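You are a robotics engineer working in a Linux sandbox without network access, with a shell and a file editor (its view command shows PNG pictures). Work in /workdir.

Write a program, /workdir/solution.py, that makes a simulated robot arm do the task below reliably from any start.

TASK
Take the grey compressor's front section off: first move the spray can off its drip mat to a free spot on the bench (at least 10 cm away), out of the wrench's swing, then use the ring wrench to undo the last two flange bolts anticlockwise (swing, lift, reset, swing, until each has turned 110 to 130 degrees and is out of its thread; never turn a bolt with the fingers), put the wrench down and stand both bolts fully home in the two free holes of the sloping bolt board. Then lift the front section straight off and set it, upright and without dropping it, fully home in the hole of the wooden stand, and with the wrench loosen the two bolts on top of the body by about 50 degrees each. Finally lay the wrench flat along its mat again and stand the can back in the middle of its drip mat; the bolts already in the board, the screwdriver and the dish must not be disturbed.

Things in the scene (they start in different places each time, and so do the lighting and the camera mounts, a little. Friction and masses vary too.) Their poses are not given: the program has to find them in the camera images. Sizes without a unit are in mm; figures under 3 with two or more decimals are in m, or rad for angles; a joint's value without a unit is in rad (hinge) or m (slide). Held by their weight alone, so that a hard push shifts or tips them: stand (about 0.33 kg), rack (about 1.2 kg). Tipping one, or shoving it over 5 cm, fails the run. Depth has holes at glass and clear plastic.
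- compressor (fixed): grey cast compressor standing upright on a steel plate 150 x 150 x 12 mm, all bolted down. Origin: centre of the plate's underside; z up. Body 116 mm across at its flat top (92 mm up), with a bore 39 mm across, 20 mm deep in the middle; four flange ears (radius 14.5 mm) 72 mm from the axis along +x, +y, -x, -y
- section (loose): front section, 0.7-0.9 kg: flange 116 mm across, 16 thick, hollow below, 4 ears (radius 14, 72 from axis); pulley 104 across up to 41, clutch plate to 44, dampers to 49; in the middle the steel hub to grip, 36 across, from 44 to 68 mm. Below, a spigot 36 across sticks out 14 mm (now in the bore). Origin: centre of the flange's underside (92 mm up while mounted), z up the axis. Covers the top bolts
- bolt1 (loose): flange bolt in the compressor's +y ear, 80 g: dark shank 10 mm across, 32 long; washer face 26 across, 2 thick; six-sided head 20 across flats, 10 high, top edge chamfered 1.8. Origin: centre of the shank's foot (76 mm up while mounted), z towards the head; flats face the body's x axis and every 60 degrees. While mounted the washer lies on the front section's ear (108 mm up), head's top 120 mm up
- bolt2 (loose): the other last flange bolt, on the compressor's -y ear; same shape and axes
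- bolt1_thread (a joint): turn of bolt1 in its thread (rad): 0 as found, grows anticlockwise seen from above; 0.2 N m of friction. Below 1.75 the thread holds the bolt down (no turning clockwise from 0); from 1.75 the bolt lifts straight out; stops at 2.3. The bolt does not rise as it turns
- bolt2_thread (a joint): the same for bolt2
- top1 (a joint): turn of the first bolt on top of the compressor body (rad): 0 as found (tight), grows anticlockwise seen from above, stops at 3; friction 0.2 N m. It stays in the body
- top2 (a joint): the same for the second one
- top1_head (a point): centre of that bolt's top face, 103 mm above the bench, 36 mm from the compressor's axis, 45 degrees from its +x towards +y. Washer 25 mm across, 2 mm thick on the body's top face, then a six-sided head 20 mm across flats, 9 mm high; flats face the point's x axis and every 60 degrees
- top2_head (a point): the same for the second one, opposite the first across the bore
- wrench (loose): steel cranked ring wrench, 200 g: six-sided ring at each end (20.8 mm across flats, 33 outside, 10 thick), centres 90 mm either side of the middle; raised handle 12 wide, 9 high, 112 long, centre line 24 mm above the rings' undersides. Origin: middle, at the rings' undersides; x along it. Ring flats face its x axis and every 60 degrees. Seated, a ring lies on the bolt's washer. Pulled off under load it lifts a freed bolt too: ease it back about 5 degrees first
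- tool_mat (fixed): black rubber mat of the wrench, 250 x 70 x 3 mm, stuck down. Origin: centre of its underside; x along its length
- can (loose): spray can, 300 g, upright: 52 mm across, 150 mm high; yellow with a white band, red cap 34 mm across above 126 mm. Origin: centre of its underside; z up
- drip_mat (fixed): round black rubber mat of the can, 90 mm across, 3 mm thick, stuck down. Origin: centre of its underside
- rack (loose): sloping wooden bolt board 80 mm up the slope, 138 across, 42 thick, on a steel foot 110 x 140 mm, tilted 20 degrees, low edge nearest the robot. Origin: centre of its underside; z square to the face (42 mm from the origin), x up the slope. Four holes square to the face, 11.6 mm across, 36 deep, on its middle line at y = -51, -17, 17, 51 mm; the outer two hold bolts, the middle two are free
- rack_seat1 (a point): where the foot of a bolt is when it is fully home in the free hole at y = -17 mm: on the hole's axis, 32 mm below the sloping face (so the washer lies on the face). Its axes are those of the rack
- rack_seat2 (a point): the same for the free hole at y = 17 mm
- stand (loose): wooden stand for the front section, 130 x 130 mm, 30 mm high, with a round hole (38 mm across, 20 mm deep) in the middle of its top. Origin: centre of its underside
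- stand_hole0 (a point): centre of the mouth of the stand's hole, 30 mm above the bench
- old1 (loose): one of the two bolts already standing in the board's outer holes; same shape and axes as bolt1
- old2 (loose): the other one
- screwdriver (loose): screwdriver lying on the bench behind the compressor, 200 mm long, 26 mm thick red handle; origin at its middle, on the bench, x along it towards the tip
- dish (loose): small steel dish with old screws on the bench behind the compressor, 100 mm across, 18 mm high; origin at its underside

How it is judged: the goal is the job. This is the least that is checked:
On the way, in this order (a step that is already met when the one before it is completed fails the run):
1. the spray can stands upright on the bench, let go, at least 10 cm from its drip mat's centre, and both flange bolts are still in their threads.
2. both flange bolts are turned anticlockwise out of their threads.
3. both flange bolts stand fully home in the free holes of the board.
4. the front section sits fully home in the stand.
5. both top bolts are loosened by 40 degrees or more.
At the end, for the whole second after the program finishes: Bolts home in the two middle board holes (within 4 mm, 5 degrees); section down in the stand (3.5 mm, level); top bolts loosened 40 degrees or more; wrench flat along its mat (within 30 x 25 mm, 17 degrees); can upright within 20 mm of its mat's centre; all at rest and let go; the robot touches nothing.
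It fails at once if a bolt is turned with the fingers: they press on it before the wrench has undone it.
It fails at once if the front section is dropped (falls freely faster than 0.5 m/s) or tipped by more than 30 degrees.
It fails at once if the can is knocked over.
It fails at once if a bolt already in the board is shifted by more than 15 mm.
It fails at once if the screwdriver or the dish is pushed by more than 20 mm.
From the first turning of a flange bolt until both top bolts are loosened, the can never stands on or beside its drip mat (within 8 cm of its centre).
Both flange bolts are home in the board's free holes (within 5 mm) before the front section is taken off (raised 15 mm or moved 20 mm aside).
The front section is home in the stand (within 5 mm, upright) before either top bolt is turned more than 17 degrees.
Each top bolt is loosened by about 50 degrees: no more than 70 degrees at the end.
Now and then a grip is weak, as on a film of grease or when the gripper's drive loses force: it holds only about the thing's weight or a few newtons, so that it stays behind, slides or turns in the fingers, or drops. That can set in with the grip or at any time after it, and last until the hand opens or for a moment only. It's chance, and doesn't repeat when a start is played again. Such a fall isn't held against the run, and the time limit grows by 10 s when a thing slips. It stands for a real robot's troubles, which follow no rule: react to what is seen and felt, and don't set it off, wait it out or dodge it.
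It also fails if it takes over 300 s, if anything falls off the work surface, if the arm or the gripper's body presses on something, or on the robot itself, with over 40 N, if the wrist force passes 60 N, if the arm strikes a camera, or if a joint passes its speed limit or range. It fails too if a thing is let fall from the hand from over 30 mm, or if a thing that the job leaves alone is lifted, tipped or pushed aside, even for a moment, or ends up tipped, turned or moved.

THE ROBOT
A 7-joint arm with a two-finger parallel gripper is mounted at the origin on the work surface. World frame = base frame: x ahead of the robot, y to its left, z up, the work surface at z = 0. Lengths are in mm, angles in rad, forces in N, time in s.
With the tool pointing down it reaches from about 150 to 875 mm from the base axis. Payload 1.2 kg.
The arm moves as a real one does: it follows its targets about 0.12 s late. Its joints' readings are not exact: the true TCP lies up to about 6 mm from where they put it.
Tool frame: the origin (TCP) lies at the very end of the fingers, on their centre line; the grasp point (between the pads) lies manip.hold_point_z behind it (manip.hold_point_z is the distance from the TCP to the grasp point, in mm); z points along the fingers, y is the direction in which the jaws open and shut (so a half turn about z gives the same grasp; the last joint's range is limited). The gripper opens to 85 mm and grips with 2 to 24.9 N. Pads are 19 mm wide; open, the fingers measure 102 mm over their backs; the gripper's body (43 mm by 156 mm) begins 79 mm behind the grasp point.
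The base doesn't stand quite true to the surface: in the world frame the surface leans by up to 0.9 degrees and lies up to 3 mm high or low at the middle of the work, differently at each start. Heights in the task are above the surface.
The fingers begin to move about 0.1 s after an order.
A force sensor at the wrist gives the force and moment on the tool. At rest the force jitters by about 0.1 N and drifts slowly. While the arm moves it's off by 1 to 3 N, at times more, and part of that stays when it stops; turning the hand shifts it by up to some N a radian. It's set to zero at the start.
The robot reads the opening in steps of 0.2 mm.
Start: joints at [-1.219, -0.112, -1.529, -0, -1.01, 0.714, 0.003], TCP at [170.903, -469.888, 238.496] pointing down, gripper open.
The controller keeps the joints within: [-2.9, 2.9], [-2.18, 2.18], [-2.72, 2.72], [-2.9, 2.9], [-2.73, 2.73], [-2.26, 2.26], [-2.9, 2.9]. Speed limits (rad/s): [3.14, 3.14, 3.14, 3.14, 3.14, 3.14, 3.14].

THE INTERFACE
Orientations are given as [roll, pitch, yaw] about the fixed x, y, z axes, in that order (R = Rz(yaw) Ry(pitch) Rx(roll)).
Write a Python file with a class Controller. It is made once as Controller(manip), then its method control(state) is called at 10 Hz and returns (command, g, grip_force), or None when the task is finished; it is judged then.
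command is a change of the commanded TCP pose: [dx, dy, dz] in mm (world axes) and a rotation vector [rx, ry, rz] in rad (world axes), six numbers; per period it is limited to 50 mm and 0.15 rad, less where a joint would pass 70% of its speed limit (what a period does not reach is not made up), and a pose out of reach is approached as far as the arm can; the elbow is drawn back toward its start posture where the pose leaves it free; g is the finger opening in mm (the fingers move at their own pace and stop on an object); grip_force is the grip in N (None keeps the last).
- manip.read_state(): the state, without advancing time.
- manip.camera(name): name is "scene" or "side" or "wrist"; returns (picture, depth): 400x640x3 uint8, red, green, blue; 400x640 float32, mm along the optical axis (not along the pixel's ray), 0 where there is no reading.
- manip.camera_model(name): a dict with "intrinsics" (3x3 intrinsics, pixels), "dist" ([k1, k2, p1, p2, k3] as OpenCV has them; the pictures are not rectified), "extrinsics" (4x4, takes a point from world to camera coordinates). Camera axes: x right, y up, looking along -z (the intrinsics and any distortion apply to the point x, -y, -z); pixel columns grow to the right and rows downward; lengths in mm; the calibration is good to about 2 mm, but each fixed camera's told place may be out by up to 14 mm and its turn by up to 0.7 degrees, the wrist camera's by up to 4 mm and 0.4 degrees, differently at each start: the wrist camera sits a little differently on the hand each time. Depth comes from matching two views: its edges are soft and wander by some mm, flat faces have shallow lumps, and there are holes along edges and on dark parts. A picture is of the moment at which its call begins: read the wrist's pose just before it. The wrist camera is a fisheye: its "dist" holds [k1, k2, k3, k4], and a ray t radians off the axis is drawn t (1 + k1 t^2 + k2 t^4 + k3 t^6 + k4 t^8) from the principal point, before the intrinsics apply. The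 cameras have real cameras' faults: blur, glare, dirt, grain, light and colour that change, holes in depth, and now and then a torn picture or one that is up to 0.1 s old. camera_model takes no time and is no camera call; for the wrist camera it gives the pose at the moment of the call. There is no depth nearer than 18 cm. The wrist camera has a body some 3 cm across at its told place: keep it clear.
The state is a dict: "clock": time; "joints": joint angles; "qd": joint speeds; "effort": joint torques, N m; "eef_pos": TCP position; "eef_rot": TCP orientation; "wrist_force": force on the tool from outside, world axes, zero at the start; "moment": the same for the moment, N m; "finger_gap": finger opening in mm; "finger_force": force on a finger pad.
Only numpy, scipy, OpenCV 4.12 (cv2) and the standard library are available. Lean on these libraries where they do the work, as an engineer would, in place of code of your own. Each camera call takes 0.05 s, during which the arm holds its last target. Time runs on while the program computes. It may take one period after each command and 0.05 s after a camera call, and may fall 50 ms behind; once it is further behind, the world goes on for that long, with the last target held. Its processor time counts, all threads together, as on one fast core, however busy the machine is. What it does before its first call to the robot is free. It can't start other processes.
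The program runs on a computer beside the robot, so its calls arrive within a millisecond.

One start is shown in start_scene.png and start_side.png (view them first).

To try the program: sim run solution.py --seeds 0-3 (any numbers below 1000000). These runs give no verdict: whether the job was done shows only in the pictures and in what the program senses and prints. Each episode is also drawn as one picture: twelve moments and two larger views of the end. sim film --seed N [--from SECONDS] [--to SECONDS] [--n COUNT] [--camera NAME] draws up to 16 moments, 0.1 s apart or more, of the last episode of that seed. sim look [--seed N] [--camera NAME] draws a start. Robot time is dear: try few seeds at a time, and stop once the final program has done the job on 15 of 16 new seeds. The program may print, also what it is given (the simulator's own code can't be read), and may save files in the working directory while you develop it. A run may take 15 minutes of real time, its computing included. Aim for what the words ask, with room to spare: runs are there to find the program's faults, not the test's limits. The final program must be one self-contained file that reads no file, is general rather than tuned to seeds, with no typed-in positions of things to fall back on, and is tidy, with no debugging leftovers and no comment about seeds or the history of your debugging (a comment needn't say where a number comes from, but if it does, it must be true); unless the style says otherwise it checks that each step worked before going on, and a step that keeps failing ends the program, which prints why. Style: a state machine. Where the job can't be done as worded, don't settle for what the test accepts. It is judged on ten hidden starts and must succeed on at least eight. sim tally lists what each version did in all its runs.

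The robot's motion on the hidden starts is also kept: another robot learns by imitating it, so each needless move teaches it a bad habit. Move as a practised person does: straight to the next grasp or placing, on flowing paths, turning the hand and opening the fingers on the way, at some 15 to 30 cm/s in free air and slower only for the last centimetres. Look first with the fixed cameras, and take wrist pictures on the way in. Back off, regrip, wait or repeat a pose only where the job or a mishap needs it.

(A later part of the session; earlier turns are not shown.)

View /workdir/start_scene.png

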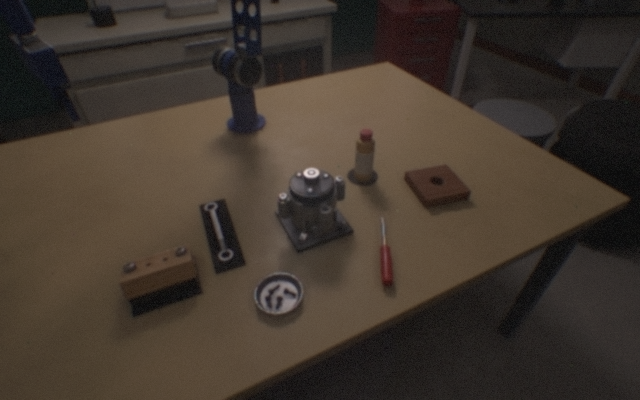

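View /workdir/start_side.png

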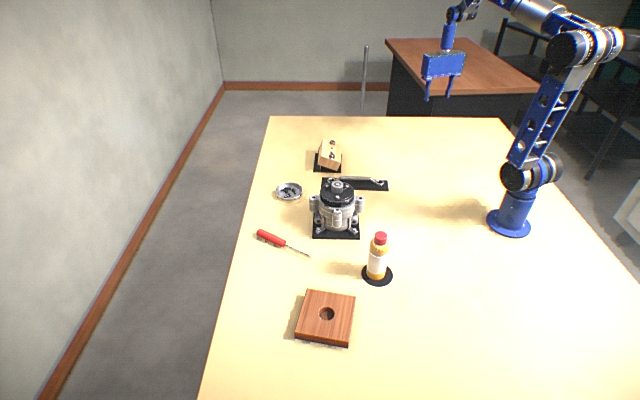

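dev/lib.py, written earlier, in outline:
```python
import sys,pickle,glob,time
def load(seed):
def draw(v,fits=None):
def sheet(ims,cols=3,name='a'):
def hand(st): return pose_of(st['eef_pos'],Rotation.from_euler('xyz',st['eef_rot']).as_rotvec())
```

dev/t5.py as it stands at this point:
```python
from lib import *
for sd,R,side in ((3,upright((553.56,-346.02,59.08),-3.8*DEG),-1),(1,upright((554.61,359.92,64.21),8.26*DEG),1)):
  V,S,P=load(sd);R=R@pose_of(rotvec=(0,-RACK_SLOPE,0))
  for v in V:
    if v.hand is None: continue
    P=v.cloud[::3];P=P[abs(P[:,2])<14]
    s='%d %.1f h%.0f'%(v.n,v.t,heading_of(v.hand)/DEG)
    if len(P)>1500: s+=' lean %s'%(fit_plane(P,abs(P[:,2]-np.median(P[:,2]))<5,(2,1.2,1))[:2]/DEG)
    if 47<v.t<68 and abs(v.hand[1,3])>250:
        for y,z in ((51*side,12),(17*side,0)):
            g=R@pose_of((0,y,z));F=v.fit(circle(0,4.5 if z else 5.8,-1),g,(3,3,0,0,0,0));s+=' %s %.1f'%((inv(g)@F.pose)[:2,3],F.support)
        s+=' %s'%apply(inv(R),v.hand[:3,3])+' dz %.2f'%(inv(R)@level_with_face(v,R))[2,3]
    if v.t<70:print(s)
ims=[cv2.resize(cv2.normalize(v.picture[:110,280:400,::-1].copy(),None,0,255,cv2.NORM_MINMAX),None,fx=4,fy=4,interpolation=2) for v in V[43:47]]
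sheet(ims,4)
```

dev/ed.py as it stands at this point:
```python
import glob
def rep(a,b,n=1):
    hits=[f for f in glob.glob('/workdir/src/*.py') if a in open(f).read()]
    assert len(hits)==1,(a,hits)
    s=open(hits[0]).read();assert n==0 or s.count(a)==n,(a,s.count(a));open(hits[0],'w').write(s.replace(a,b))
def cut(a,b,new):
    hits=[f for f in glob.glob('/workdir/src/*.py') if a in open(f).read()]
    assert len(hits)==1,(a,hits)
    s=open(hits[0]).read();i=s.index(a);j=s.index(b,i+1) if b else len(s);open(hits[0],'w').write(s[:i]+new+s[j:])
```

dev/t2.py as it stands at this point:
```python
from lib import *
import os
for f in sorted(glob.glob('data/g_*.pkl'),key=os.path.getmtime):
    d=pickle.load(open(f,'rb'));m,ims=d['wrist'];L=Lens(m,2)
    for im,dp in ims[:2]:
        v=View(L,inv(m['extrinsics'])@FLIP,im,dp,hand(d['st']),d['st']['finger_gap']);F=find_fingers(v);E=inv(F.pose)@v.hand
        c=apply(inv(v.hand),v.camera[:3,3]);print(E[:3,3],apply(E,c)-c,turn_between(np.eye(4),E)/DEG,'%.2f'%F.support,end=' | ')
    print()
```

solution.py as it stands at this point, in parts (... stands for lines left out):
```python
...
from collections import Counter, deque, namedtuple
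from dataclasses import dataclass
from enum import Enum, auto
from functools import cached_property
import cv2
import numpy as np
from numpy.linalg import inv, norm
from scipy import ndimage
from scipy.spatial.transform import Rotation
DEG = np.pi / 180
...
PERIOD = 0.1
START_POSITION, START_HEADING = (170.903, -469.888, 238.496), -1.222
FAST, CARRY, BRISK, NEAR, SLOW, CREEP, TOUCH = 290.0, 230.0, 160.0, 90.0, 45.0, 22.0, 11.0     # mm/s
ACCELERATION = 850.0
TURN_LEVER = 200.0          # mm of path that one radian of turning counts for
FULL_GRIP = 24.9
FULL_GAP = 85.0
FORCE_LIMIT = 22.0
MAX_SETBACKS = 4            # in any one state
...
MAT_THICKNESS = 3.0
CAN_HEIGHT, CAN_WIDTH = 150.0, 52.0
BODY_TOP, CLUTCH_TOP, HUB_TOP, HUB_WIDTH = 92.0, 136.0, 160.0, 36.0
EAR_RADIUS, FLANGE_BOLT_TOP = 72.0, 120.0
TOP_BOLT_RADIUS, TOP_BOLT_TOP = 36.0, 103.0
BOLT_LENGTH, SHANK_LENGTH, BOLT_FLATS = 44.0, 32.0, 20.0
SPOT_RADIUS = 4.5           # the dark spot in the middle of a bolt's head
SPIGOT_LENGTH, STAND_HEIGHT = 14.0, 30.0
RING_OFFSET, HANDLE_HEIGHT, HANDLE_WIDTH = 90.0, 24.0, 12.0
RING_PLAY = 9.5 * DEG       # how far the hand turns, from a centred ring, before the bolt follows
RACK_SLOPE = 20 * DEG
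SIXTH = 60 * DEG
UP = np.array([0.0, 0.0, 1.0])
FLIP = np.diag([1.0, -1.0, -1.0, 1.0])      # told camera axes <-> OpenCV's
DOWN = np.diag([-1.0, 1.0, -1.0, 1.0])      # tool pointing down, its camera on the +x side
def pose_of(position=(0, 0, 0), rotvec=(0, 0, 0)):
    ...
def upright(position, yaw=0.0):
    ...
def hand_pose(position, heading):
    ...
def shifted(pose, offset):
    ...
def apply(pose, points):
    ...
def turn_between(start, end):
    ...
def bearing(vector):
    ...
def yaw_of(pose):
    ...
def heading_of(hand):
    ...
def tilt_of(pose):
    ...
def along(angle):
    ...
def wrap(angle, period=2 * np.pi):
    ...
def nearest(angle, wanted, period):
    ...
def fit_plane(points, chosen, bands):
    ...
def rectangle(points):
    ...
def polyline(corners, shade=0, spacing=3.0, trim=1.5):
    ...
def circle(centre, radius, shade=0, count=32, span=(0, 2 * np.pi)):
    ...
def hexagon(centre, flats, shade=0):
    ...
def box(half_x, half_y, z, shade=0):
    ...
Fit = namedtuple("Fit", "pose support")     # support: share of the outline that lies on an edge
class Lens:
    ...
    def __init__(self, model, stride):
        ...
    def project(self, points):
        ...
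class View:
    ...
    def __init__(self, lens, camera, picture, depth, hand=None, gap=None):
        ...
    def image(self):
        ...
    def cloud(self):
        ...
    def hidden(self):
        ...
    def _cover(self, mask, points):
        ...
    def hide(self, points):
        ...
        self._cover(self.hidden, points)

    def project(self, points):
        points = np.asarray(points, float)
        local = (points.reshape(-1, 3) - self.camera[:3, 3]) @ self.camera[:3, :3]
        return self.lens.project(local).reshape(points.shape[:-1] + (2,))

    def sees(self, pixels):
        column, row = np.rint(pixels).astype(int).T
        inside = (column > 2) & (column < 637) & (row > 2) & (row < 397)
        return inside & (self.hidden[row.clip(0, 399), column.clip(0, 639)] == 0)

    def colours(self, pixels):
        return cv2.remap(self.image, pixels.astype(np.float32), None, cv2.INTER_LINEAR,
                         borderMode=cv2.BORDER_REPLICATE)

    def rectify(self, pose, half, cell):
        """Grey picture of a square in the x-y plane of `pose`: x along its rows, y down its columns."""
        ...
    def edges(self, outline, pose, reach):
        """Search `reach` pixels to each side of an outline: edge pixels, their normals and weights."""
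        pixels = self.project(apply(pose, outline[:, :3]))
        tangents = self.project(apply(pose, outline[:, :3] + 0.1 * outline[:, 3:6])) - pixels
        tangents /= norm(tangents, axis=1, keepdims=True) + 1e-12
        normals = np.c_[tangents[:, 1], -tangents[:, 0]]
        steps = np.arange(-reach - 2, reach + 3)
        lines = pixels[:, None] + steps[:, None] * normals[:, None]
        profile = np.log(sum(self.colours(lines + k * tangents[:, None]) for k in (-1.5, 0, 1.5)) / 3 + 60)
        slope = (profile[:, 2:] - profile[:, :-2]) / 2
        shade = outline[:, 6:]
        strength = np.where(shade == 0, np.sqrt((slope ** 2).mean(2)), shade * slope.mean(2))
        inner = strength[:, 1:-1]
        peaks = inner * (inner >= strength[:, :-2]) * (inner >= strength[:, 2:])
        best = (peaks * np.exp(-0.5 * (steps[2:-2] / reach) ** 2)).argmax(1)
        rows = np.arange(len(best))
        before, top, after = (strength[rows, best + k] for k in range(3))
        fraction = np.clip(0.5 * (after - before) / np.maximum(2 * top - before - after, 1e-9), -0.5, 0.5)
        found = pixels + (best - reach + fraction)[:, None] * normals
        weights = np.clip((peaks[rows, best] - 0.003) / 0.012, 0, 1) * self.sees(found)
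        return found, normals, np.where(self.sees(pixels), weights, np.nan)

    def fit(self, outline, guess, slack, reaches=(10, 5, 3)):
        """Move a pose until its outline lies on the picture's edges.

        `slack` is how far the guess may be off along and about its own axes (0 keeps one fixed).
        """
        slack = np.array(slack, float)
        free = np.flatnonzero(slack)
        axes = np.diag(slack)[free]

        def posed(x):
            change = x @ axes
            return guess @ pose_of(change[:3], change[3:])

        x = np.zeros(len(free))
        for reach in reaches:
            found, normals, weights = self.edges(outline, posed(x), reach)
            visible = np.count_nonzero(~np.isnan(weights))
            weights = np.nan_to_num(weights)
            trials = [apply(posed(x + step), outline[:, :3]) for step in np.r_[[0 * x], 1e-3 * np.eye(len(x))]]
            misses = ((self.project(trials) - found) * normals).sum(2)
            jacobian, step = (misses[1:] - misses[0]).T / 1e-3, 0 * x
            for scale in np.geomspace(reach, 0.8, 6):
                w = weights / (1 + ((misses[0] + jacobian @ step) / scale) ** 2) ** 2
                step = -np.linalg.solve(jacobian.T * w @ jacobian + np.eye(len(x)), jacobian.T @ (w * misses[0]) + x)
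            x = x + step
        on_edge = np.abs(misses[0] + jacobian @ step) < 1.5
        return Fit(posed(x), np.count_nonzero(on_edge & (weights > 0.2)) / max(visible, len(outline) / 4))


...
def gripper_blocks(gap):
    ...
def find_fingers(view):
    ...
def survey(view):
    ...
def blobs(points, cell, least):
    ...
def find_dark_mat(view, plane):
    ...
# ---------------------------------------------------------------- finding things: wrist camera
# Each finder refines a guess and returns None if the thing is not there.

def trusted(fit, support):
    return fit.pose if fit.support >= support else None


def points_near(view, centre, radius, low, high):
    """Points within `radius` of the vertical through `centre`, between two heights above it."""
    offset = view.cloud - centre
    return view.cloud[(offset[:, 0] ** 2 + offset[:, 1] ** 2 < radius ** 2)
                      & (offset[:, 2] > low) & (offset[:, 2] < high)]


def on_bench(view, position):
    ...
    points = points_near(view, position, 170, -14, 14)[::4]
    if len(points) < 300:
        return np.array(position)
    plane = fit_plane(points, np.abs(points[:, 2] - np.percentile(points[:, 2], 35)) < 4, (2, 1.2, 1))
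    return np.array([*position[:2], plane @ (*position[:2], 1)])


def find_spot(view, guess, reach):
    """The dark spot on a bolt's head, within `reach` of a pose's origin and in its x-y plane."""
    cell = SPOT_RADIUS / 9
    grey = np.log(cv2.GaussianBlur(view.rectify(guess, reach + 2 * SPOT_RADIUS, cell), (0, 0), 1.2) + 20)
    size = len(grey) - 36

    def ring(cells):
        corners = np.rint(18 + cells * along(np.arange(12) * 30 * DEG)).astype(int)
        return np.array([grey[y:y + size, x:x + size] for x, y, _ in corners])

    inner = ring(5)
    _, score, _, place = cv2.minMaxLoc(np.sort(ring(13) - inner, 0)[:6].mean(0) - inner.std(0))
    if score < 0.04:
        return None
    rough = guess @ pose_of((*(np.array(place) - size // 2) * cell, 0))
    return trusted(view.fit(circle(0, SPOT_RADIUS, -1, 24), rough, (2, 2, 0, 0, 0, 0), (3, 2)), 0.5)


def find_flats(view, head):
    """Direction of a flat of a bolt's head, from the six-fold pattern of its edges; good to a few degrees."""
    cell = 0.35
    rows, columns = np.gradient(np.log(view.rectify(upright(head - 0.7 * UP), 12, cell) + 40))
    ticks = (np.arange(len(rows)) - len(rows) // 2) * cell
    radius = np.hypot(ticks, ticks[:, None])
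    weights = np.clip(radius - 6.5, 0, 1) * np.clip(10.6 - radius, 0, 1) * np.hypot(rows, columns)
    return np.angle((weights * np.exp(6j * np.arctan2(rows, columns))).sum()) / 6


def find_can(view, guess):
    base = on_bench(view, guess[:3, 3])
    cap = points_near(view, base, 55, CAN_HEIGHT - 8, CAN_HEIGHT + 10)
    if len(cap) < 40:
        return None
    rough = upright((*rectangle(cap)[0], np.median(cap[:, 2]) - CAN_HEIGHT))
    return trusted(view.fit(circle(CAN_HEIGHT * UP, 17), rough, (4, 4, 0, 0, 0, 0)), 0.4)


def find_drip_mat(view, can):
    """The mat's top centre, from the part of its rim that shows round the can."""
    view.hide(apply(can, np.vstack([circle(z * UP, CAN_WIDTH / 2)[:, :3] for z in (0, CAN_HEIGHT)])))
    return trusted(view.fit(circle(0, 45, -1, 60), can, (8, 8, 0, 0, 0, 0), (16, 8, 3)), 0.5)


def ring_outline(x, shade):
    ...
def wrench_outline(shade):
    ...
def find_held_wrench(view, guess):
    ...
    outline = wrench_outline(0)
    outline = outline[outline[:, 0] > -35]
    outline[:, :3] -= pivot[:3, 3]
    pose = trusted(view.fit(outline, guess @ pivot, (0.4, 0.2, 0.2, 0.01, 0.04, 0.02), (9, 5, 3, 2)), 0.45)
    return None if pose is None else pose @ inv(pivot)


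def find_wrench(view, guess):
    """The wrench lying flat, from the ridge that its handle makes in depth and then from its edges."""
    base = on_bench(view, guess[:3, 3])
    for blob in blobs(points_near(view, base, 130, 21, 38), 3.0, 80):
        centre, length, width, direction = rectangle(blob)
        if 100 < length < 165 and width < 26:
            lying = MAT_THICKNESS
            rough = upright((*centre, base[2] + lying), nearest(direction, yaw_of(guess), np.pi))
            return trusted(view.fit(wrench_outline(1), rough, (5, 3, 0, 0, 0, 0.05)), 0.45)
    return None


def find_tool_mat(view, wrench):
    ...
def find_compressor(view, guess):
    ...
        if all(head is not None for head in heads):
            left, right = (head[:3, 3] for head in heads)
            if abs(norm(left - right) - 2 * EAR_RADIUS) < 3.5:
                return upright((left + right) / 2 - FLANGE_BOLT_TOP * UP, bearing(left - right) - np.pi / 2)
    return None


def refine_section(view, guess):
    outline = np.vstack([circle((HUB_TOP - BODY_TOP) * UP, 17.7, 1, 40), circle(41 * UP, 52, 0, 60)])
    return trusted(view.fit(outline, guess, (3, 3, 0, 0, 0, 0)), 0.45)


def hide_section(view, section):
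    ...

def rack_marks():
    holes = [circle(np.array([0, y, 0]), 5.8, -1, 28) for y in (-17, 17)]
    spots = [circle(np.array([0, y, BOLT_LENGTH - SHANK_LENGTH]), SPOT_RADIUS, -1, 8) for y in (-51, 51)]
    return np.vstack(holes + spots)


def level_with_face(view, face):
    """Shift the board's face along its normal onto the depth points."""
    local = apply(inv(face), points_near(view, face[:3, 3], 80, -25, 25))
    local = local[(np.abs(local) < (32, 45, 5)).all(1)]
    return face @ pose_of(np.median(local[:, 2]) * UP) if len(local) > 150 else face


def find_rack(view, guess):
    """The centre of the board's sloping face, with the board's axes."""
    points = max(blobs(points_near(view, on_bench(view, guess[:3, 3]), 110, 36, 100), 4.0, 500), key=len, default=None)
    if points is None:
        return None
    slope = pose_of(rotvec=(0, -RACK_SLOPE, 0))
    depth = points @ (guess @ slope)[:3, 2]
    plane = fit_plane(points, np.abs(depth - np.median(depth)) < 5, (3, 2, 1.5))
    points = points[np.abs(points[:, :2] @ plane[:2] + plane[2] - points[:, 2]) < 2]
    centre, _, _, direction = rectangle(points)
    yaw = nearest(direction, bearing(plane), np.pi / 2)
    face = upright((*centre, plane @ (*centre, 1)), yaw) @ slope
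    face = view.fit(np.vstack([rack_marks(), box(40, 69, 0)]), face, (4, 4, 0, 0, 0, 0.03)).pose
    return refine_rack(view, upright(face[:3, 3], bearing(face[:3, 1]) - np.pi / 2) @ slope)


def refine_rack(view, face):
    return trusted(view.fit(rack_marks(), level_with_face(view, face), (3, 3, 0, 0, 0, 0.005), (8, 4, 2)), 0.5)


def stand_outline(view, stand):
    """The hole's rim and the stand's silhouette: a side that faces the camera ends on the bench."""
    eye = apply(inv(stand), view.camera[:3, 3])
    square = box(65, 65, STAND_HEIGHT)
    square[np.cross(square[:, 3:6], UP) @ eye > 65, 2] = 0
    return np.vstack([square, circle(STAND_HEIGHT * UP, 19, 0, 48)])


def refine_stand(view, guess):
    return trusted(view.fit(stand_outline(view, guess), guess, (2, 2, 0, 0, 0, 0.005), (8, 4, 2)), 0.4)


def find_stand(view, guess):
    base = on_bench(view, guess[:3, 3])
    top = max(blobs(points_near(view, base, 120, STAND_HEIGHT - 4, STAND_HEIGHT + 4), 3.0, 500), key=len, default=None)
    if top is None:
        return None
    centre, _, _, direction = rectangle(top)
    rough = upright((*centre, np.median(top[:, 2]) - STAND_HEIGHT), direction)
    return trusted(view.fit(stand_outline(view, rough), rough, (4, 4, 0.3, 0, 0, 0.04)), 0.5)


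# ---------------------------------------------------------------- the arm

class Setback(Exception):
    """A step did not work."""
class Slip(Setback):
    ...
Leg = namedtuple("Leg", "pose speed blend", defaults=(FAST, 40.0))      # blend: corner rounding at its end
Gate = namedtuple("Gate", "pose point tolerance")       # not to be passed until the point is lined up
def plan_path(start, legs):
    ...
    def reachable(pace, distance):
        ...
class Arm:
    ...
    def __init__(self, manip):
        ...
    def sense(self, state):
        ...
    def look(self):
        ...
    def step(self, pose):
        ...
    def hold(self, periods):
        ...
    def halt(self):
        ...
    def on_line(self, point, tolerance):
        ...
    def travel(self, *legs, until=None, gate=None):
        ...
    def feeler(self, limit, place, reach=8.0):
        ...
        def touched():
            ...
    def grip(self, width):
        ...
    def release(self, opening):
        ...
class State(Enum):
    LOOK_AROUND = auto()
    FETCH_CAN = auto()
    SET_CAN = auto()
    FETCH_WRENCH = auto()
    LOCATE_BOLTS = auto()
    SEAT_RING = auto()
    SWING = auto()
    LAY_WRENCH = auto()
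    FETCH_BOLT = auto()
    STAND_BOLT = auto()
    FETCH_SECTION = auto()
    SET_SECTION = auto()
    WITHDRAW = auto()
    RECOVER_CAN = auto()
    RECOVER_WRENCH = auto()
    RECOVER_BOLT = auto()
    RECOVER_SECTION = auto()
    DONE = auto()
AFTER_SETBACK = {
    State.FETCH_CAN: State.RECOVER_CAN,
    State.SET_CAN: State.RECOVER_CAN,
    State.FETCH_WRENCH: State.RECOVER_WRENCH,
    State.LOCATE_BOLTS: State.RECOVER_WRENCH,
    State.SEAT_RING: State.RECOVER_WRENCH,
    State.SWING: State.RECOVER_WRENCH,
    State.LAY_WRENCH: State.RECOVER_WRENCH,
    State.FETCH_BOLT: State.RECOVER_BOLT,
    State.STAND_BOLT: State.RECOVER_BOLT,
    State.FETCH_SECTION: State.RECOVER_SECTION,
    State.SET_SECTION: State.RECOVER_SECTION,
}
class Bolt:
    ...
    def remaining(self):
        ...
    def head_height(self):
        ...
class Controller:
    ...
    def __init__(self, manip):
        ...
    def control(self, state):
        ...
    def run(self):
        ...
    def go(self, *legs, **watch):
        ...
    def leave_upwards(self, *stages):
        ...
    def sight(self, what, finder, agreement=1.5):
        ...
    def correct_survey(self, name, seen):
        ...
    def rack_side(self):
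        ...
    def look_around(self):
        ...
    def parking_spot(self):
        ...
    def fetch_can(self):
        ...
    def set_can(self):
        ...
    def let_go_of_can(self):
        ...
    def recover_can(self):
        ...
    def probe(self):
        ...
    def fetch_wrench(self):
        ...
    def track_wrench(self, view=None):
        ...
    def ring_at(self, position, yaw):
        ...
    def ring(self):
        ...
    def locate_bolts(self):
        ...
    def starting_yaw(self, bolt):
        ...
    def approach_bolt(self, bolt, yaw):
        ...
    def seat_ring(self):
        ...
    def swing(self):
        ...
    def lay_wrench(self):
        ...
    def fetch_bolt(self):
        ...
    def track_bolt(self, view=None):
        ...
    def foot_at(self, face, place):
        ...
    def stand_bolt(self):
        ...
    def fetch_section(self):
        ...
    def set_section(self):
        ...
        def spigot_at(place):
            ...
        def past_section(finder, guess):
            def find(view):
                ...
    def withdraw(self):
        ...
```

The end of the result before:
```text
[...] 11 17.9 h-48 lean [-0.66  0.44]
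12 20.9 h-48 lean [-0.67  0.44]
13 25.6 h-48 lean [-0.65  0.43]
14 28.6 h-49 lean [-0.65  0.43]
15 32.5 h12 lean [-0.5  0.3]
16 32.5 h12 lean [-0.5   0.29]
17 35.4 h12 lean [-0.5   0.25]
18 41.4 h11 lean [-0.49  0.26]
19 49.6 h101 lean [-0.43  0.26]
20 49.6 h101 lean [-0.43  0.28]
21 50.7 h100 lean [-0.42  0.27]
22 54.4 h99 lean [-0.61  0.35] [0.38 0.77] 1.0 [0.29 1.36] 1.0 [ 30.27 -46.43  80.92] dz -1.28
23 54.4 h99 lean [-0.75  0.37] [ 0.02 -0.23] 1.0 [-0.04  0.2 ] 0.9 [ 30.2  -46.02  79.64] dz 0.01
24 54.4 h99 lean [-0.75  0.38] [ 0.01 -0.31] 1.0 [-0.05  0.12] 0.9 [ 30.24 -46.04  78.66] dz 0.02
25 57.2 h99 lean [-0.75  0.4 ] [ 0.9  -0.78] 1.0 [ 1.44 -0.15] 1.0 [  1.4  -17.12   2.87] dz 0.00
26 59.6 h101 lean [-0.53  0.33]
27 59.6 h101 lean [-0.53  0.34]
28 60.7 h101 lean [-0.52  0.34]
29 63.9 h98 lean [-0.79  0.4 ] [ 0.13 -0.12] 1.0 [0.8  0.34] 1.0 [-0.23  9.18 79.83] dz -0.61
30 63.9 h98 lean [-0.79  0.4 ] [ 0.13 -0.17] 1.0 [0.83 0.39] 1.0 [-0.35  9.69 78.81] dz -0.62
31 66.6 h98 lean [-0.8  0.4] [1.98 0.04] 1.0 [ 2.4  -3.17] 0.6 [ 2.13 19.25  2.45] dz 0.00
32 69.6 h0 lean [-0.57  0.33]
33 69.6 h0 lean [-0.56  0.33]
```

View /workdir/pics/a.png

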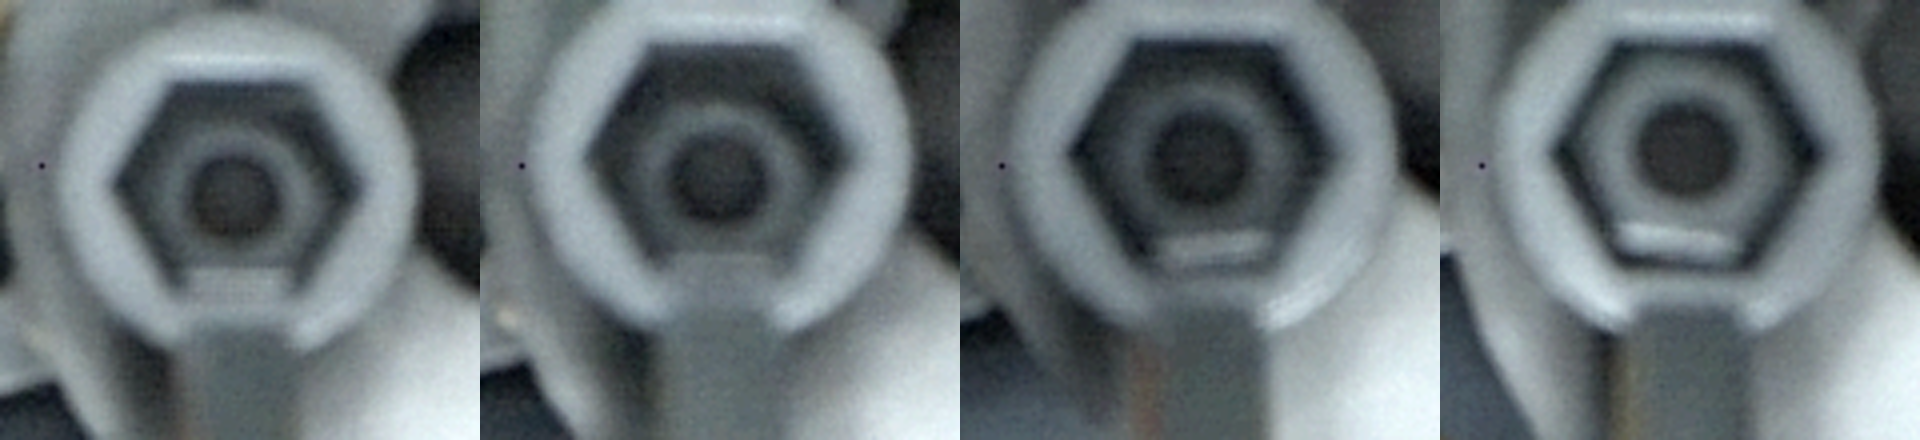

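```bash
cd /workdir; cat > dev/t5.py <<'E'
from lib import *
ims=[]
for sd in range(6):
    V,S,P=load(sd)
    ims+=[draw(v) for v in V if any(len(f[0])==len(box(125,35,0)) for f in v.fits)][:1]
    if sd==1: ims+=[draw(v) for v in V if 75<v.t<80.5][-1:]
    if sd==0: ims+=[draw(V[3]),draw(V[0])]
sheet(ims)
E
python3 dev/t5.py
```

View /workdir/pics/a.png

View /workdir/pics/film_21_1.png

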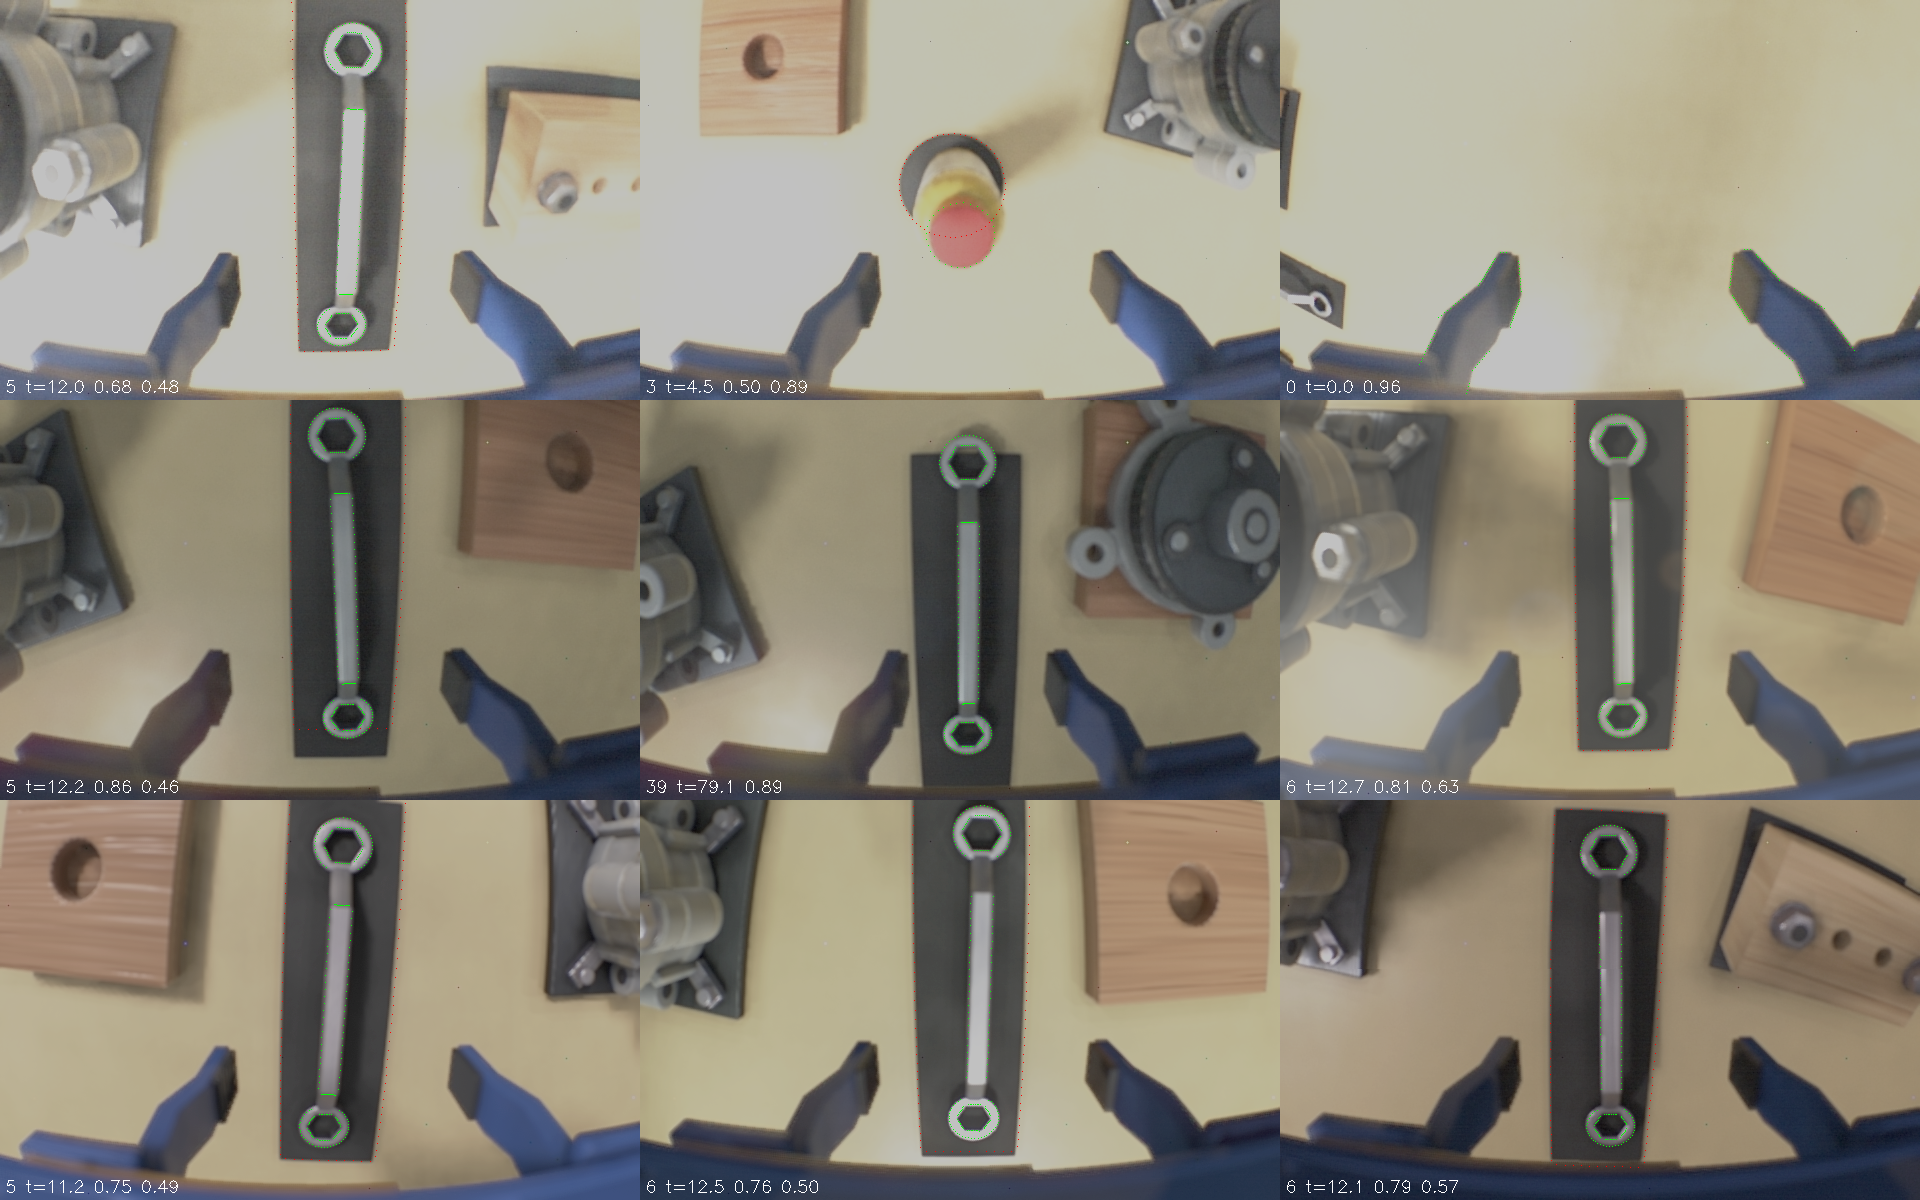

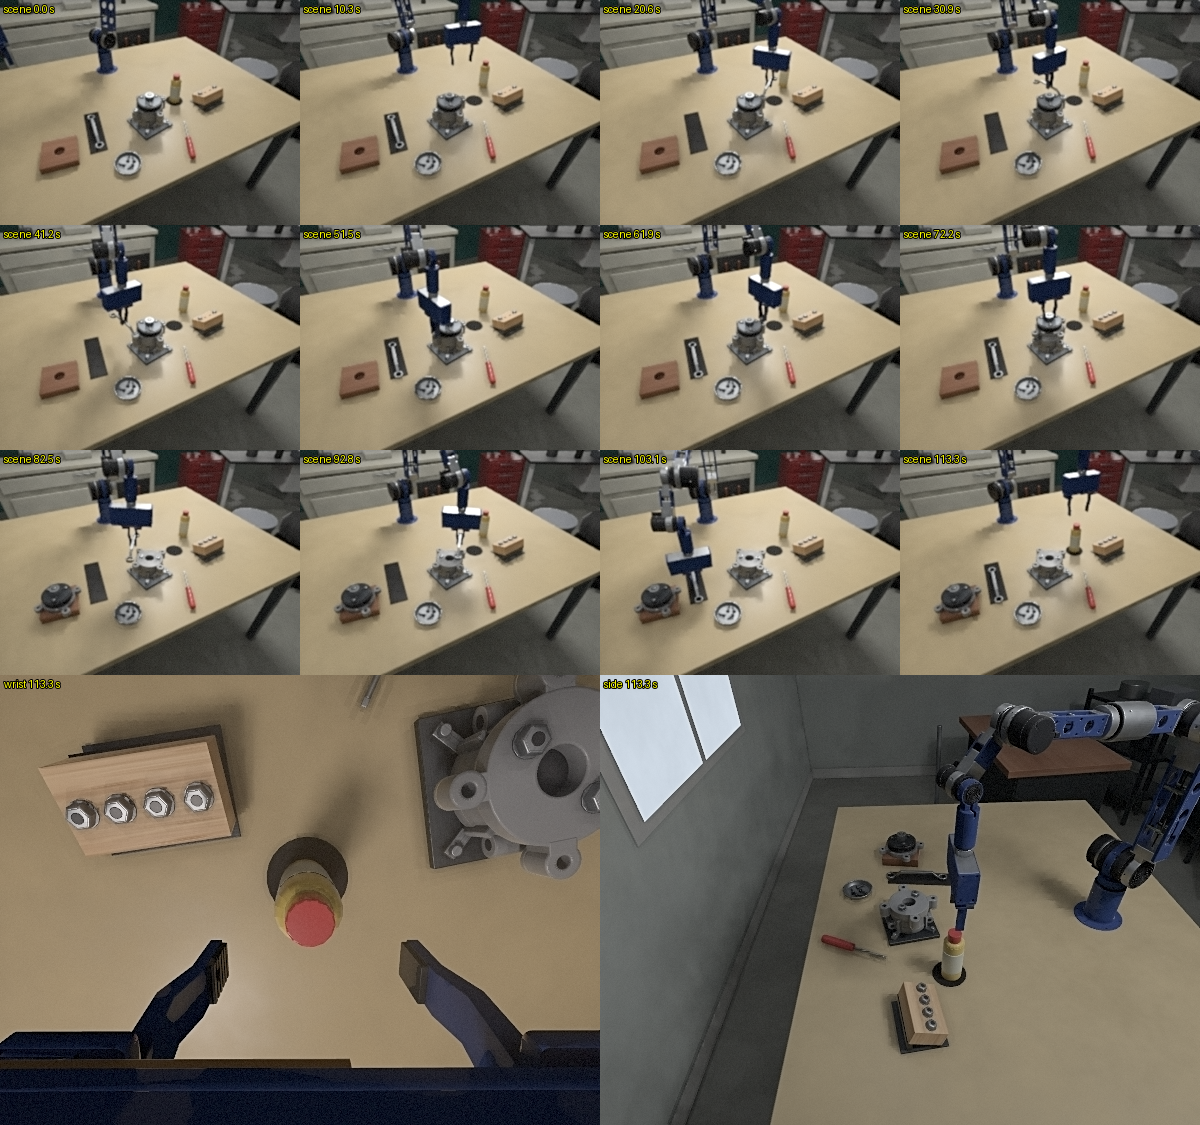

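```bash
cd /workdir; PYTHONPATH=dev python3 - <<'E'
from ed import *
cut("    def sees(self","    def colours",'''    def sees(self, pixels):
        column, row = np.moveaxis(np.rint(pixels).astype(int), -1, 0)
        inside = (column > 2) & (column < 637) & (row > 2) & (row < 397)
        return inside & (self.hidden[row.clip(0, 399), column.clip(0, 639)] == 0)

''')
rep("edge pixels, their normals and weights.","edge pixels, normals, weights and contrasts.")
rep("(inner >= strength[:, 2:])\n","(inner >= strength[:, 2:]) * self.sees(lines[:, 2:-2])\n")
rep("""0, 1) * self.sees(found)
        return found, normals, np.where(self.sees(pixels), weights, np.nan)""","""0, 1)
        return found, normals, np.where(self.sees(pixels), weights, np.nan), slope[rows, best + 1].mean(1)""")
cut("        slack = np.array(slack, float)",None,'''        axes = np.diag(slack)[np.flatnonzero(slack)]

        def posed(x):
            change = x[:-1] @ axes
            return guess @ pose_of(change[:3], change[3:])

        x = np.zeros(len(axes) + 1)     # the last unknown: how far blur spreads light areas into dark ones
        unit = np.eye(len(x))
        for reach in reaches:
            found, normals, weights, contrasts = self.edges(outline, posed(x), reach)
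            visible = np.count_nonzero(~np.isnan(weights))
            weights = np.nan_to_num(weights)
            trials = np.vstack([x, x + 1e-3 * unit])
            pixels = self.project([apply(posed(trial), outline[:, :3]) for trial in trials])
            misses = ((pixels - found) * normals).sum(2) - 0.7 * trials[:, -1:] * np.tanh(contrasts / 0.04)
            jacobian, step = (misses[1:] - misses[0]).T / 1e-3, 0 * x
            for scale in np.geomspace(reach, 0.8, 6):
                w = weights / (1 + ((misses[0] + jacobian @ step) / scale) ** 2) ** 2
                step = -np.linalg.solve(jacobian.T * w @ jacobian + unit, jacobian.T @ (w * misses[0]) + x)
            x = x + step
        on_edge = np.abs(misses[0] + jacobian @ step) < 1.5
        return Fit(posed(x), np.count_nonzero(on_edge & (weights > 0.2)) / max(visible, len(outline) / 4))
''')
cut("def points_near","def find_spot",'''def points_near(view, pose, radius, low, high):
    """The depth points within a cylinder about a pose's z axis, in that pose's frame."""
    x, y, z = apply(inv(pose), view.cloud).T
    return np.c_[x, y, z][(x * x + y * y < radius ** 2) & (z > low) & (z < high)]


def onto_plane(pose, plane):
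    """Lay a pose on a gently leaning plane that is given in its own frame."""
    return pose @ pose_of(plane[2] * UP, np.arctan((plane[1], -plane[0], 0)))


def on_bench(view, guess):
    """Lay a pose that is roughly on the bench exactly on it."""
    points = points_near(view, guess, 190, -16, 14)[::4]
    if len(points) < 300:
        return guess
    return onto_plane(guess, fit_plane(points, np.abs(points[:, 2] - np.percentile(points[:, 2], 35)) < 4, (2, 1.2, 1)))


def biggest_blob(points, cell, least):
    return max(blobs(points, cell, least), key=len, default=None)


''')
cut("    inner = ring(5)","def find_flats",'''    inner = ring(4.5)
    scores = np.sort(ring(13) - inner, 0)[:5].mean(0) - inner.std(0)
    summits = np.argwhere((scores == ndimage.maximum_filter(scores, 7)) & (scores > 0.02))
    for place in sorted(summits, key=lambda place: -scores[tuple(place)])[:3]:
        rough = guess @ pose_of((*(place[::-1] - size // 2) * cell, 0))
        fit = view.fit(circle(0, SPOT_RADIUS, -1, 24), rough, (2, 2, 0, 0, 0, 0), (4, 3))
        if fit.support > 0.7 and np.abs((inv(guess) @ fit.pose)[:2, 3]).max() < reach:
            return fit.pose
    return None


''')
cut("def find_can(","def find_drip",'''def find_can(view, guess):
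    bench = on_bench(view, guess)
    cap = biggest_blob(points_near(view, bench, 70, CAN_HEIGHT - 8, CAN_HEIGHT + 10), 3.0, 40)
    if cap is None:
        return None
    rough = bench @ pose_of((*rectangle(cap)[0], np.median(cap[:, 2]) - CAN_HEIGHT))
    return view.fit(circle(CAN_HEIGHT * UP, 16), rough, (2, 2, 0, 0, 0, 0), (6, 3)).pose


''')
cut("def find_wrench(","def refine_section",'''def ridges(points):
    """The points that lie on something narrow, standing clear of what is on both sides of it."""
    cell = 2.5
    index = tuple(((points[:, :2] - points[:, :2].min(0)) / cell).astype(int).T)
    heights = np.zeros(np.max(index, 1) + 1, np.float32)
    np.maximum.at(heights, index, points[:, 2])
    heights = cv2.morphologyEx(heights, cv2.MORPH_CLOSE, np.ones((3, 3), np.uint8))
    ground = cv2.morphologyEx(heights, cv2.MORPH_OPEN, cv2.getStructuringElement(cv2.MORPH_ELLIPSE, (11, 11)))
    return points[points[:, 2] > cv2.dilate(ground, np.ones((3, 3), np.uint8))[index] + 18]


def find_wrench(view, guess):
    """The wrench, handle up, from the ridge that the handle makes in depth and then from its edges."""
    bench = on_bench(view, guess)
    points = points_near(view, bench, 220, -5, 175)
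    best = Fit(None, 0.0)
    for blob in blobs(ridges(points), 3.0, 60) if len(points) else ():
        centre, length, width, direction = rectangle(blob)
        if not (80 < length < 230 and width < 42):
            continue
        direction = wrap(direction, np.pi)
        run = (blob[:, :2] - centre) @ along(direction)[:2]
        slope, _, height = fit_plane(np.c_[run, 0 * run, blob[:, 2]], np.abs(run) < 45, (4, 2, 2))
        flat = abs(slope) < 0.03 and height < HANDLE_HEIGHT + 10
        if flat:
            slope, height = 0.0, HANDLE_HEIGHT + 4 + MAT_THICKNESS * (height > HANDLE_HEIGHT + 5.2)
        handle = bench @ upright((*centre, height), direction) @ pose_of(rotvec=(0, -np.arctan(slope), 0))
        for slide in (0, -10, 10, -20, 20, -30, 30):
            rough = handle @ pose_of((slide, 0, -HANDLE_HEIGHT - 4))
            fit = view.fit(wrench_outline(0), rough, (5, 3, 0, 0 if flat else 0.05, 0, 0.05))
            best = max(best, fit, key=lambda fit: fit.support)
            if best.support > 0.75:
                return best.pose
    return trusted(best, 0.6)


def find_tool_mat(view, wrench):
    """The top centre of the mat on which the wrench lies."""
    view.hide(apply(wrench, wrench_outline(0)[:, :3]))
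    return trusted(view.fit(box(125, 35, 0, -1), wrench, (5, 5, 0, 0, 0, 0.1), (22, 14, 8, 4)), 0.4)


def find_compressor(view, guess):
    """The assembled compressor: its axis from the clutch plate, its yaw from the ears and the two bolts."""
    bench = on_bench(view, guess)
    plate = biggest_blob(points_near(view, bench, 85, CLUTCH_TOP - 4, CLUTCH_TOP + 3), 12.0, 300)
    if plate is None:
        return None
    centre = rectangle(plate)[0]
    axis = view.fit(circle((CLUTCH_TOP - 3) * UP, 52, 0, 60), bench @ pose_of((*centre, 0)), (4, 4, 0, 0, 0, 0)).pose
    ears = points_near(view, axis, 88, 103, 124)
    ears = ears[norm(ears[:, :2], axis=1) > 68]
    if len(ears) < 50:
        return None
    yaw = np.angle(np.exp(4j * np.arctan2(ears[:, 1], ears[:, 0])).sum()) / 4
    for turn in (yaw, wrap(yaw + np.pi / 2, np.pi)):
        heads = [find_spot(view, axis @ pose_of(EAR_RADIUS * along(turn + quarter) + FLANGE_BOLT_TOP * UP), 10)
                 for quarter in (np.pi / 2, -np.pi / 2)]
        if all(head is not None for head in heads):
            left, right = (apply(inv(axis), head[:3, 3]) for head in heads)
            if abs(norm(left - right) - 2 * EAR_RADIUS) < 3.5:
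                return axis @ upright((*(left + right)[:2] / 2, 0), bearing(left - right) - np.pi / 2)
    return None


def find_loose_section(view, guess):
    """The front section wherever it rests, perhaps leaning, from its hub and the clutch plate round it."""
    bench = on_bench(view, guess)
    points = points_near(view, bench, 70, 50, HUB_TOP + 40)
    if len(points) < 100:
        return None
    section = bench @ pose_of(np.median(points[points[:, 2] > np.percentile(points[:, 2], 99) - 9], 0))
    drop = HUB_TOP - CLUTCH_TOP
    plate = points_near(view, section, 46, -drop - 18, -drop + 18)
    plate = plate[norm(plate[:, :2], axis=1) > 26]
    if len(plate) < 100:
        return None
    plane = fit_plane(plate, slice(None), (5, 3, 1.5, 1.5))
    return refine_section(view, onto_plane(section, plane + drop * UP) @ pose_of((BODY_TOP - HUB_TOP) * UP))


''')
cut("def level_with_face","def refine_rack",'''def level_with_face(view, face):
    """Shift the board's face along its normal onto the depth points."""
    points = points_near(view, face, 36, -5, 5)
    return face @ pose_of(np.median(points[:, 2]) * UP) if len(points) > 150 else face


def find_rack(view, guess):
    """The centre of the board's sloping face, with the board's axes."""
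    bench = on_bench(view, guess)
    points = biggest_blob(points_near(view, bench, 110, 36, 100), 4.0, 500)
    if points is None:
        return None
    slope = pose_of(rotvec=(0, -RACK_SLOPE, 0))
    depth = points @ slope[:3, 2]
    plane = fit_plane(points, np.abs(depth - np.median(depth)) < 5, (3, 2, 1.5))
    points = points[np.abs(points[:, :2] @ plane[:2] + plane[2] - points[:, 2]) < 2]
    centre, _, _, direction = rectangle(points)
    face = bench @ upright((*centre, plane @ (*centre, 1)), nearest(direction, bearing(plane), np.pi / 2)) @ slope
    outline = np.vstack([rack_marks(), box(40, 69, 0)])
    fits = [view.fit(outline, face @ pose_of((0, slide, 0)), (4, 4, 0, 0, 0, 0.03)) for slide in (0, -8, 8)]
    face = inv(bench) @ max(fits, key=lambda fit: fit.support).pose
    return refine_rack(view, bench @ upright(face[:3, 3], bearing(face[:3, 1]) - np.pi / 2) @ slope)


def hide_bolt(view, head):
    """Mask a held bolt."""
    rims = [circle(-depth * UP, radius, 0, 12) for depth, radius in ((0, 11), (11, 13), (BOLT_LENGTH, 5))]
    view.hide(apply(head, np.vstack(rims)[:, :3]))


''')
rep("(3, 3, 0, 0, 0, 0.005), (8, 4, 2))","(3, 3, 0, 0, 0, 0.005), (8, 4, 3))")
cut("def find_stand(",None,'''def find_stand(view, guess):
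    bench = on_bench(view, guess)
    top = biggest_blob(points_near(view, bench, 120, STAND_HEIGHT - 4, STAND_HEIGHT + 4), 3.0, 500)
    if top is None:
        return None
    centre, _, _, direction = rectangle(top)
    rough = bench @ upright((*centre, np.median(top[:, 2]) - STAND_HEIGHT), direction)
    return trusted(view.fit(stand_outline(view, rough), rough, (4, 4, 0.3, 0, 0, 0.04), (14, 8, 4, 3)), 0.5)
''')
E
cat > dev/t7.py <<'E'
from lib import *
rng=np.random.default_rng(0)
n=lambda o:len(o)
K={len(box(125,35,0)):'wrench',len(box(65,65,0))+48:'stand',len(rack_marks())+len(box(40,69,0)):'rack',60:'can',100:'sec'}
def show(p): return 'None' if p is None else '%s y%.1f t%.1f'%(p[:3,3],yaw_of(p)/DEG,tilt_of(p)/DEG)
for sd in sys.argv[1:]:
    V,S,P=load(sd);done=set()
    for v in V:
        if v.hand is None: continue
        todo=[(K[len(f[0])],f[2]) for f in v.fits if len(f[0]) in K]
        if v.hand[2,3]>190 and v.gap<13 and abs(v.hand[1,3])<50: todo.append(('comp',shifted(v.hand,(55,10,0))@DOWN))
        for k,p in todo:
            if k in done: continue
            done.add(k);g=upright((*(p[:2,3]+rng.uniform(-12,12,2)),0),wrap(yaw_of(p),np.pi/2));t=time.process_time()
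            sup=[];of=v.fit
            def fit(*a,**kk): r=of(*a,**kk);sup.append(round(r.support,2));return r
            v.fit=fit
            r={'wrench':find_wrench,'stand':find_stand,'rack':find_rack,'can':find_can,'comp':find_compressor,'sec':find_loose_section}[k](v,g)
            s=show(r)+' %.0fms'%((time.process_time()-t)*1e3)
            if k=='wrench' and r is not None: s+=' mat '+show(find_tool_mat(v,r))
            if k=='can' and r is not None: s+=' mat '+show(find_drip_mat(v,r))
            print(sd,k,p[:3,3],'->',s,sup)
E
OMP_NUM_THREADS=1 OPENBLAS_NUM_THREADS=1 python3 dev/t7.py 0 1 2 3 4 5
cat > dev/t8.py <<'E'
from lib import *
for sd in (4,5):
    V,S,P=load(sd)
    for v in V:
        if 17<v.t<45 and len(v.fits)==2:
            g=v.fits[0][2]@pose_of((85,0,-28));r=find_spot(v,g,2);print(sd,v.t,r is not None and (inv(g)@r)[:2,3])
E
python3 dev/t8.py; python3 dev/t2.py | cut -d'|' -f1
```

```text
0 can [477.81 214.37   8.25] -> [485.45 210.25   8.3 ] y0.0 t0.9 29ms mat [478.84 214.88   8.39] y0.0 t0.9 [np.float64(0.88), np.float64(0.97)]
0 wrench [ 540.1  -202.72    5.52] -> [ 533.23 -201.04    5.44] y-1.5 t0.7 42ms mat [ 538.14 -202.81    5.44] y-0.4 t0.7 [np.float64(0.93), np.float64(1.0)]
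0 comp [601.12 -19.02 205.86] -> [584.84  -4.78   4.04] y-12.4 t0.8 35ms [np.float64(0.45), np.float64(1.0), np.float64(1.0)]
1 can [480.27 215.97   6.07] -> [481.45 216.27   6.12] y0.0 t0.8 20ms mat [481.44 216.07   6.12] y0.0 t0.8 [np.float64(0.97), np.float64(1.0)]
1 wrench [ 545.2  -216.09    6.61] -> [ 525.9  -211.42    6.49] y-3.3 t0.4 36ms mat [ 530.87 -213.43    6.45] y-6.4 t0.4 [np.float64(0.92), np.float64(0.9)]
1 comp [615.05   6.01 206.45] -> None 42ms [np.float64(0.45), np.float64(1.0), np.float64(0.5), np.float64(1.0), np.float64(0.0), np.float64(0.0)]
1 rack [555.1  361.22  63.02] -> [555.01 361.19  63.04] y8.1 t19.5 46ms [np.float64(0.96), np.float64(0.38), np.float64(0.44), np.float64(0.99)]
1 sec [582.49  21.61  94.68] -> [581.76  21.99  94.48] y11.3 t0.8 25ms [np.float64(0.91)]
1 stand [ 593.88 -359.21    2.15] -> [ 593.63 -359.27    2.36] y81.5 t0.5 24ms [np.float64(0.72)]
2 can [482.43 215.54   5.85] -> [481.26 216.04   5.89] y-0.0 t0.9 20ms mat [483.53 215.8    5.89] y-0.0 t0.9 [np.float64(0.88), np.float64(1.0)]
2 wrench [ 524.65 -205.01    2.17] -> [ 524.46 -198.91    2.32] y2.2 t0.8 35ms mat [ 522.81 -204.41    2.24] y0.3 t0.8 [np.float64(0.99), np.float64(1.0)]
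3 can [ 528.33 -206.71   -0.23] -> [ 533.71 -200.47   -0.15] y-0.0 t1.2 20ms mat [ 529.46 -206.46   -0.28] y-0.0 t1.2 [np.float64(0.84), np.float64(0.97)]
3 wrench [489.9  210.12   1.3 ] -> [489.87 213.95   1.47] y-3.6 t1.1 42ms mat [489.72 211.13   1.43] y-3.0 t1.1 [np.float64(0.93), np.float64(1.0)]
3 comp [573.56  -5.15 201.46] -> [568.28  -5.94  -1.3 ] y2.0 t1.2 35ms [np.float64(0.62), np.float64(1.0), np.float64(1.0)]
3 rack [ 553.26 -346.27   58.94] -> [ 553.54 -346.1    59.04] y-4.1 t21.2 49ms [np.float64(0.78), np.float64(0.37), np.float64(0.41), np.float64(0.85)]
3 sec [564.63  -7.27  90.7 ] -> [565.14  -6.6   90.63] y2.1 t0.9 26ms [np.float64(0.88)]
3 stand [573.77 367.64   1.4 ] -> [574.1  367.95   1.37] y82.8 t1.0 26ms [np.float64(0.85)]
4 can [473.43 212.62   7.23] -> [469.26 208.32   7.26] y0.0 t0.5 20ms mat [474.45 212.53   7.24] y0.0 t0.5 [np.float64(0.91), np.float64(1.0)]
4 wrench [ 532.14 -212.88    8.58] -> [ 531.39 -216.83    8.55] y-1.4 t0.1 34ms mat [ 531.41 -211.98    8.55] y-0.2 t0.1 [np.float64(0.88), np.float64(1.0)]
4 comp [592.78  -2.07 206.36] -> [594.25   5.45   4.22] y-10.6 t0.3 32ms [np.float64(0.68), np.float64(1.0), np.float64(1.0)]
4 stand [579.02 156.81 153.97] -> None 11ms []
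4 rack [583.4  374.15  64.27] -> [584.11 373.43  64.56] y-6.7 t19.4 45ms [np.float64(0.83), np.float64(0.39), np.float64(0.41), np.float64(0.86)]
5 can [468.23 211.76   6.35] -> [469.38 211.46   6.41] y-0.0 t1.1 25ms mat [469.43 211.66   6.41] y-0.0 t1.1 [np.float64(0.93), np.float64(1.0)]
5 wrench [ 507.22 -220.38    1.32] -> [ 514.35 -222.72    1.5 ] y7.0 t0.9 44ms mat [ 508.06 -219.18    1.52] y4.2 t0.9 [np.float64(0.86), np.float64(1.0)]
5 comp [597.77  -0.39 206.78] -> [590.04  16.95   1.76] y-5.4 t1.0 38ms [np.float64(0.62), np.float64(1.0), np.float64(1.0)]
5 stand [561.41 163.55 151.77] -> None 13ms []
5 rack [ 572.83 -359.57   58.22] -> [ 573.07 -359.42   58.34] y-8.2 t20.2 56ms [np.float64(0.85), np.float64(0.36), np.float64(0.85), np.float64(0.92)]
4 18.6083 [0.88 0.07]
4 24.0583 [ 0.67 -0.84]
4 30.1083 [ 1.51 -1.71]
4 32.0083 False
4 37.8583 [-0.22 -0.91]
5 18.375 [-1.57 -0.77]
5 24.025 [1.57 0.26]
5 26.225 False
5 28.525 [1.61 0.42]
5 35.175 [ 0.24 -1.22]
5 41.175 [-1.66 -0.93]
[-2.05  0.18  1.33] [-2.3  1.1  1.5] [0.49 0.07 0.32] 0.97 
[-1.58 -3.65  1.04] [-1.74 -3.45  1.13] [0.18 0.04 0.25] 0.95 
[-2.81 -0.27  0.11] [-3.22  0.17  0.32] [ 0.08  0.17 -0.19] 0.95 
[ 0.32 -0.89  2.29] [-0.03 -0.17  2.5 ] [0.34 0.13 0.15] 0.96 
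[ 0.87 -0.85 -2.49] [ 0.92 -0.68 -2.5 ] [ 0.2  -0.04  0.32] 0.94 
[ 3.   -0.11 -1.04] [ 2.53  0.3  -0.8 ] [ 0.15  0.18 -0.02] 0.93 
[ 0.03 -2.04  1.66] [-0.04 -2.14  1.69] [ 0.13 -0.    0.39] 0.94 
[0.12 0.7  1.58] [-0.74  0.81  1.96] [0.09 0.32 0.11] 0.96 
[-0.16  0.31  3.56] [-0.22  0.7   3.61] [0.25 0.01 0.24] 0.95 
[-0.97 -2.35  1.11] [-1.23 -2.33  1.23] [0.02 0.1  0.03] 0.95
```

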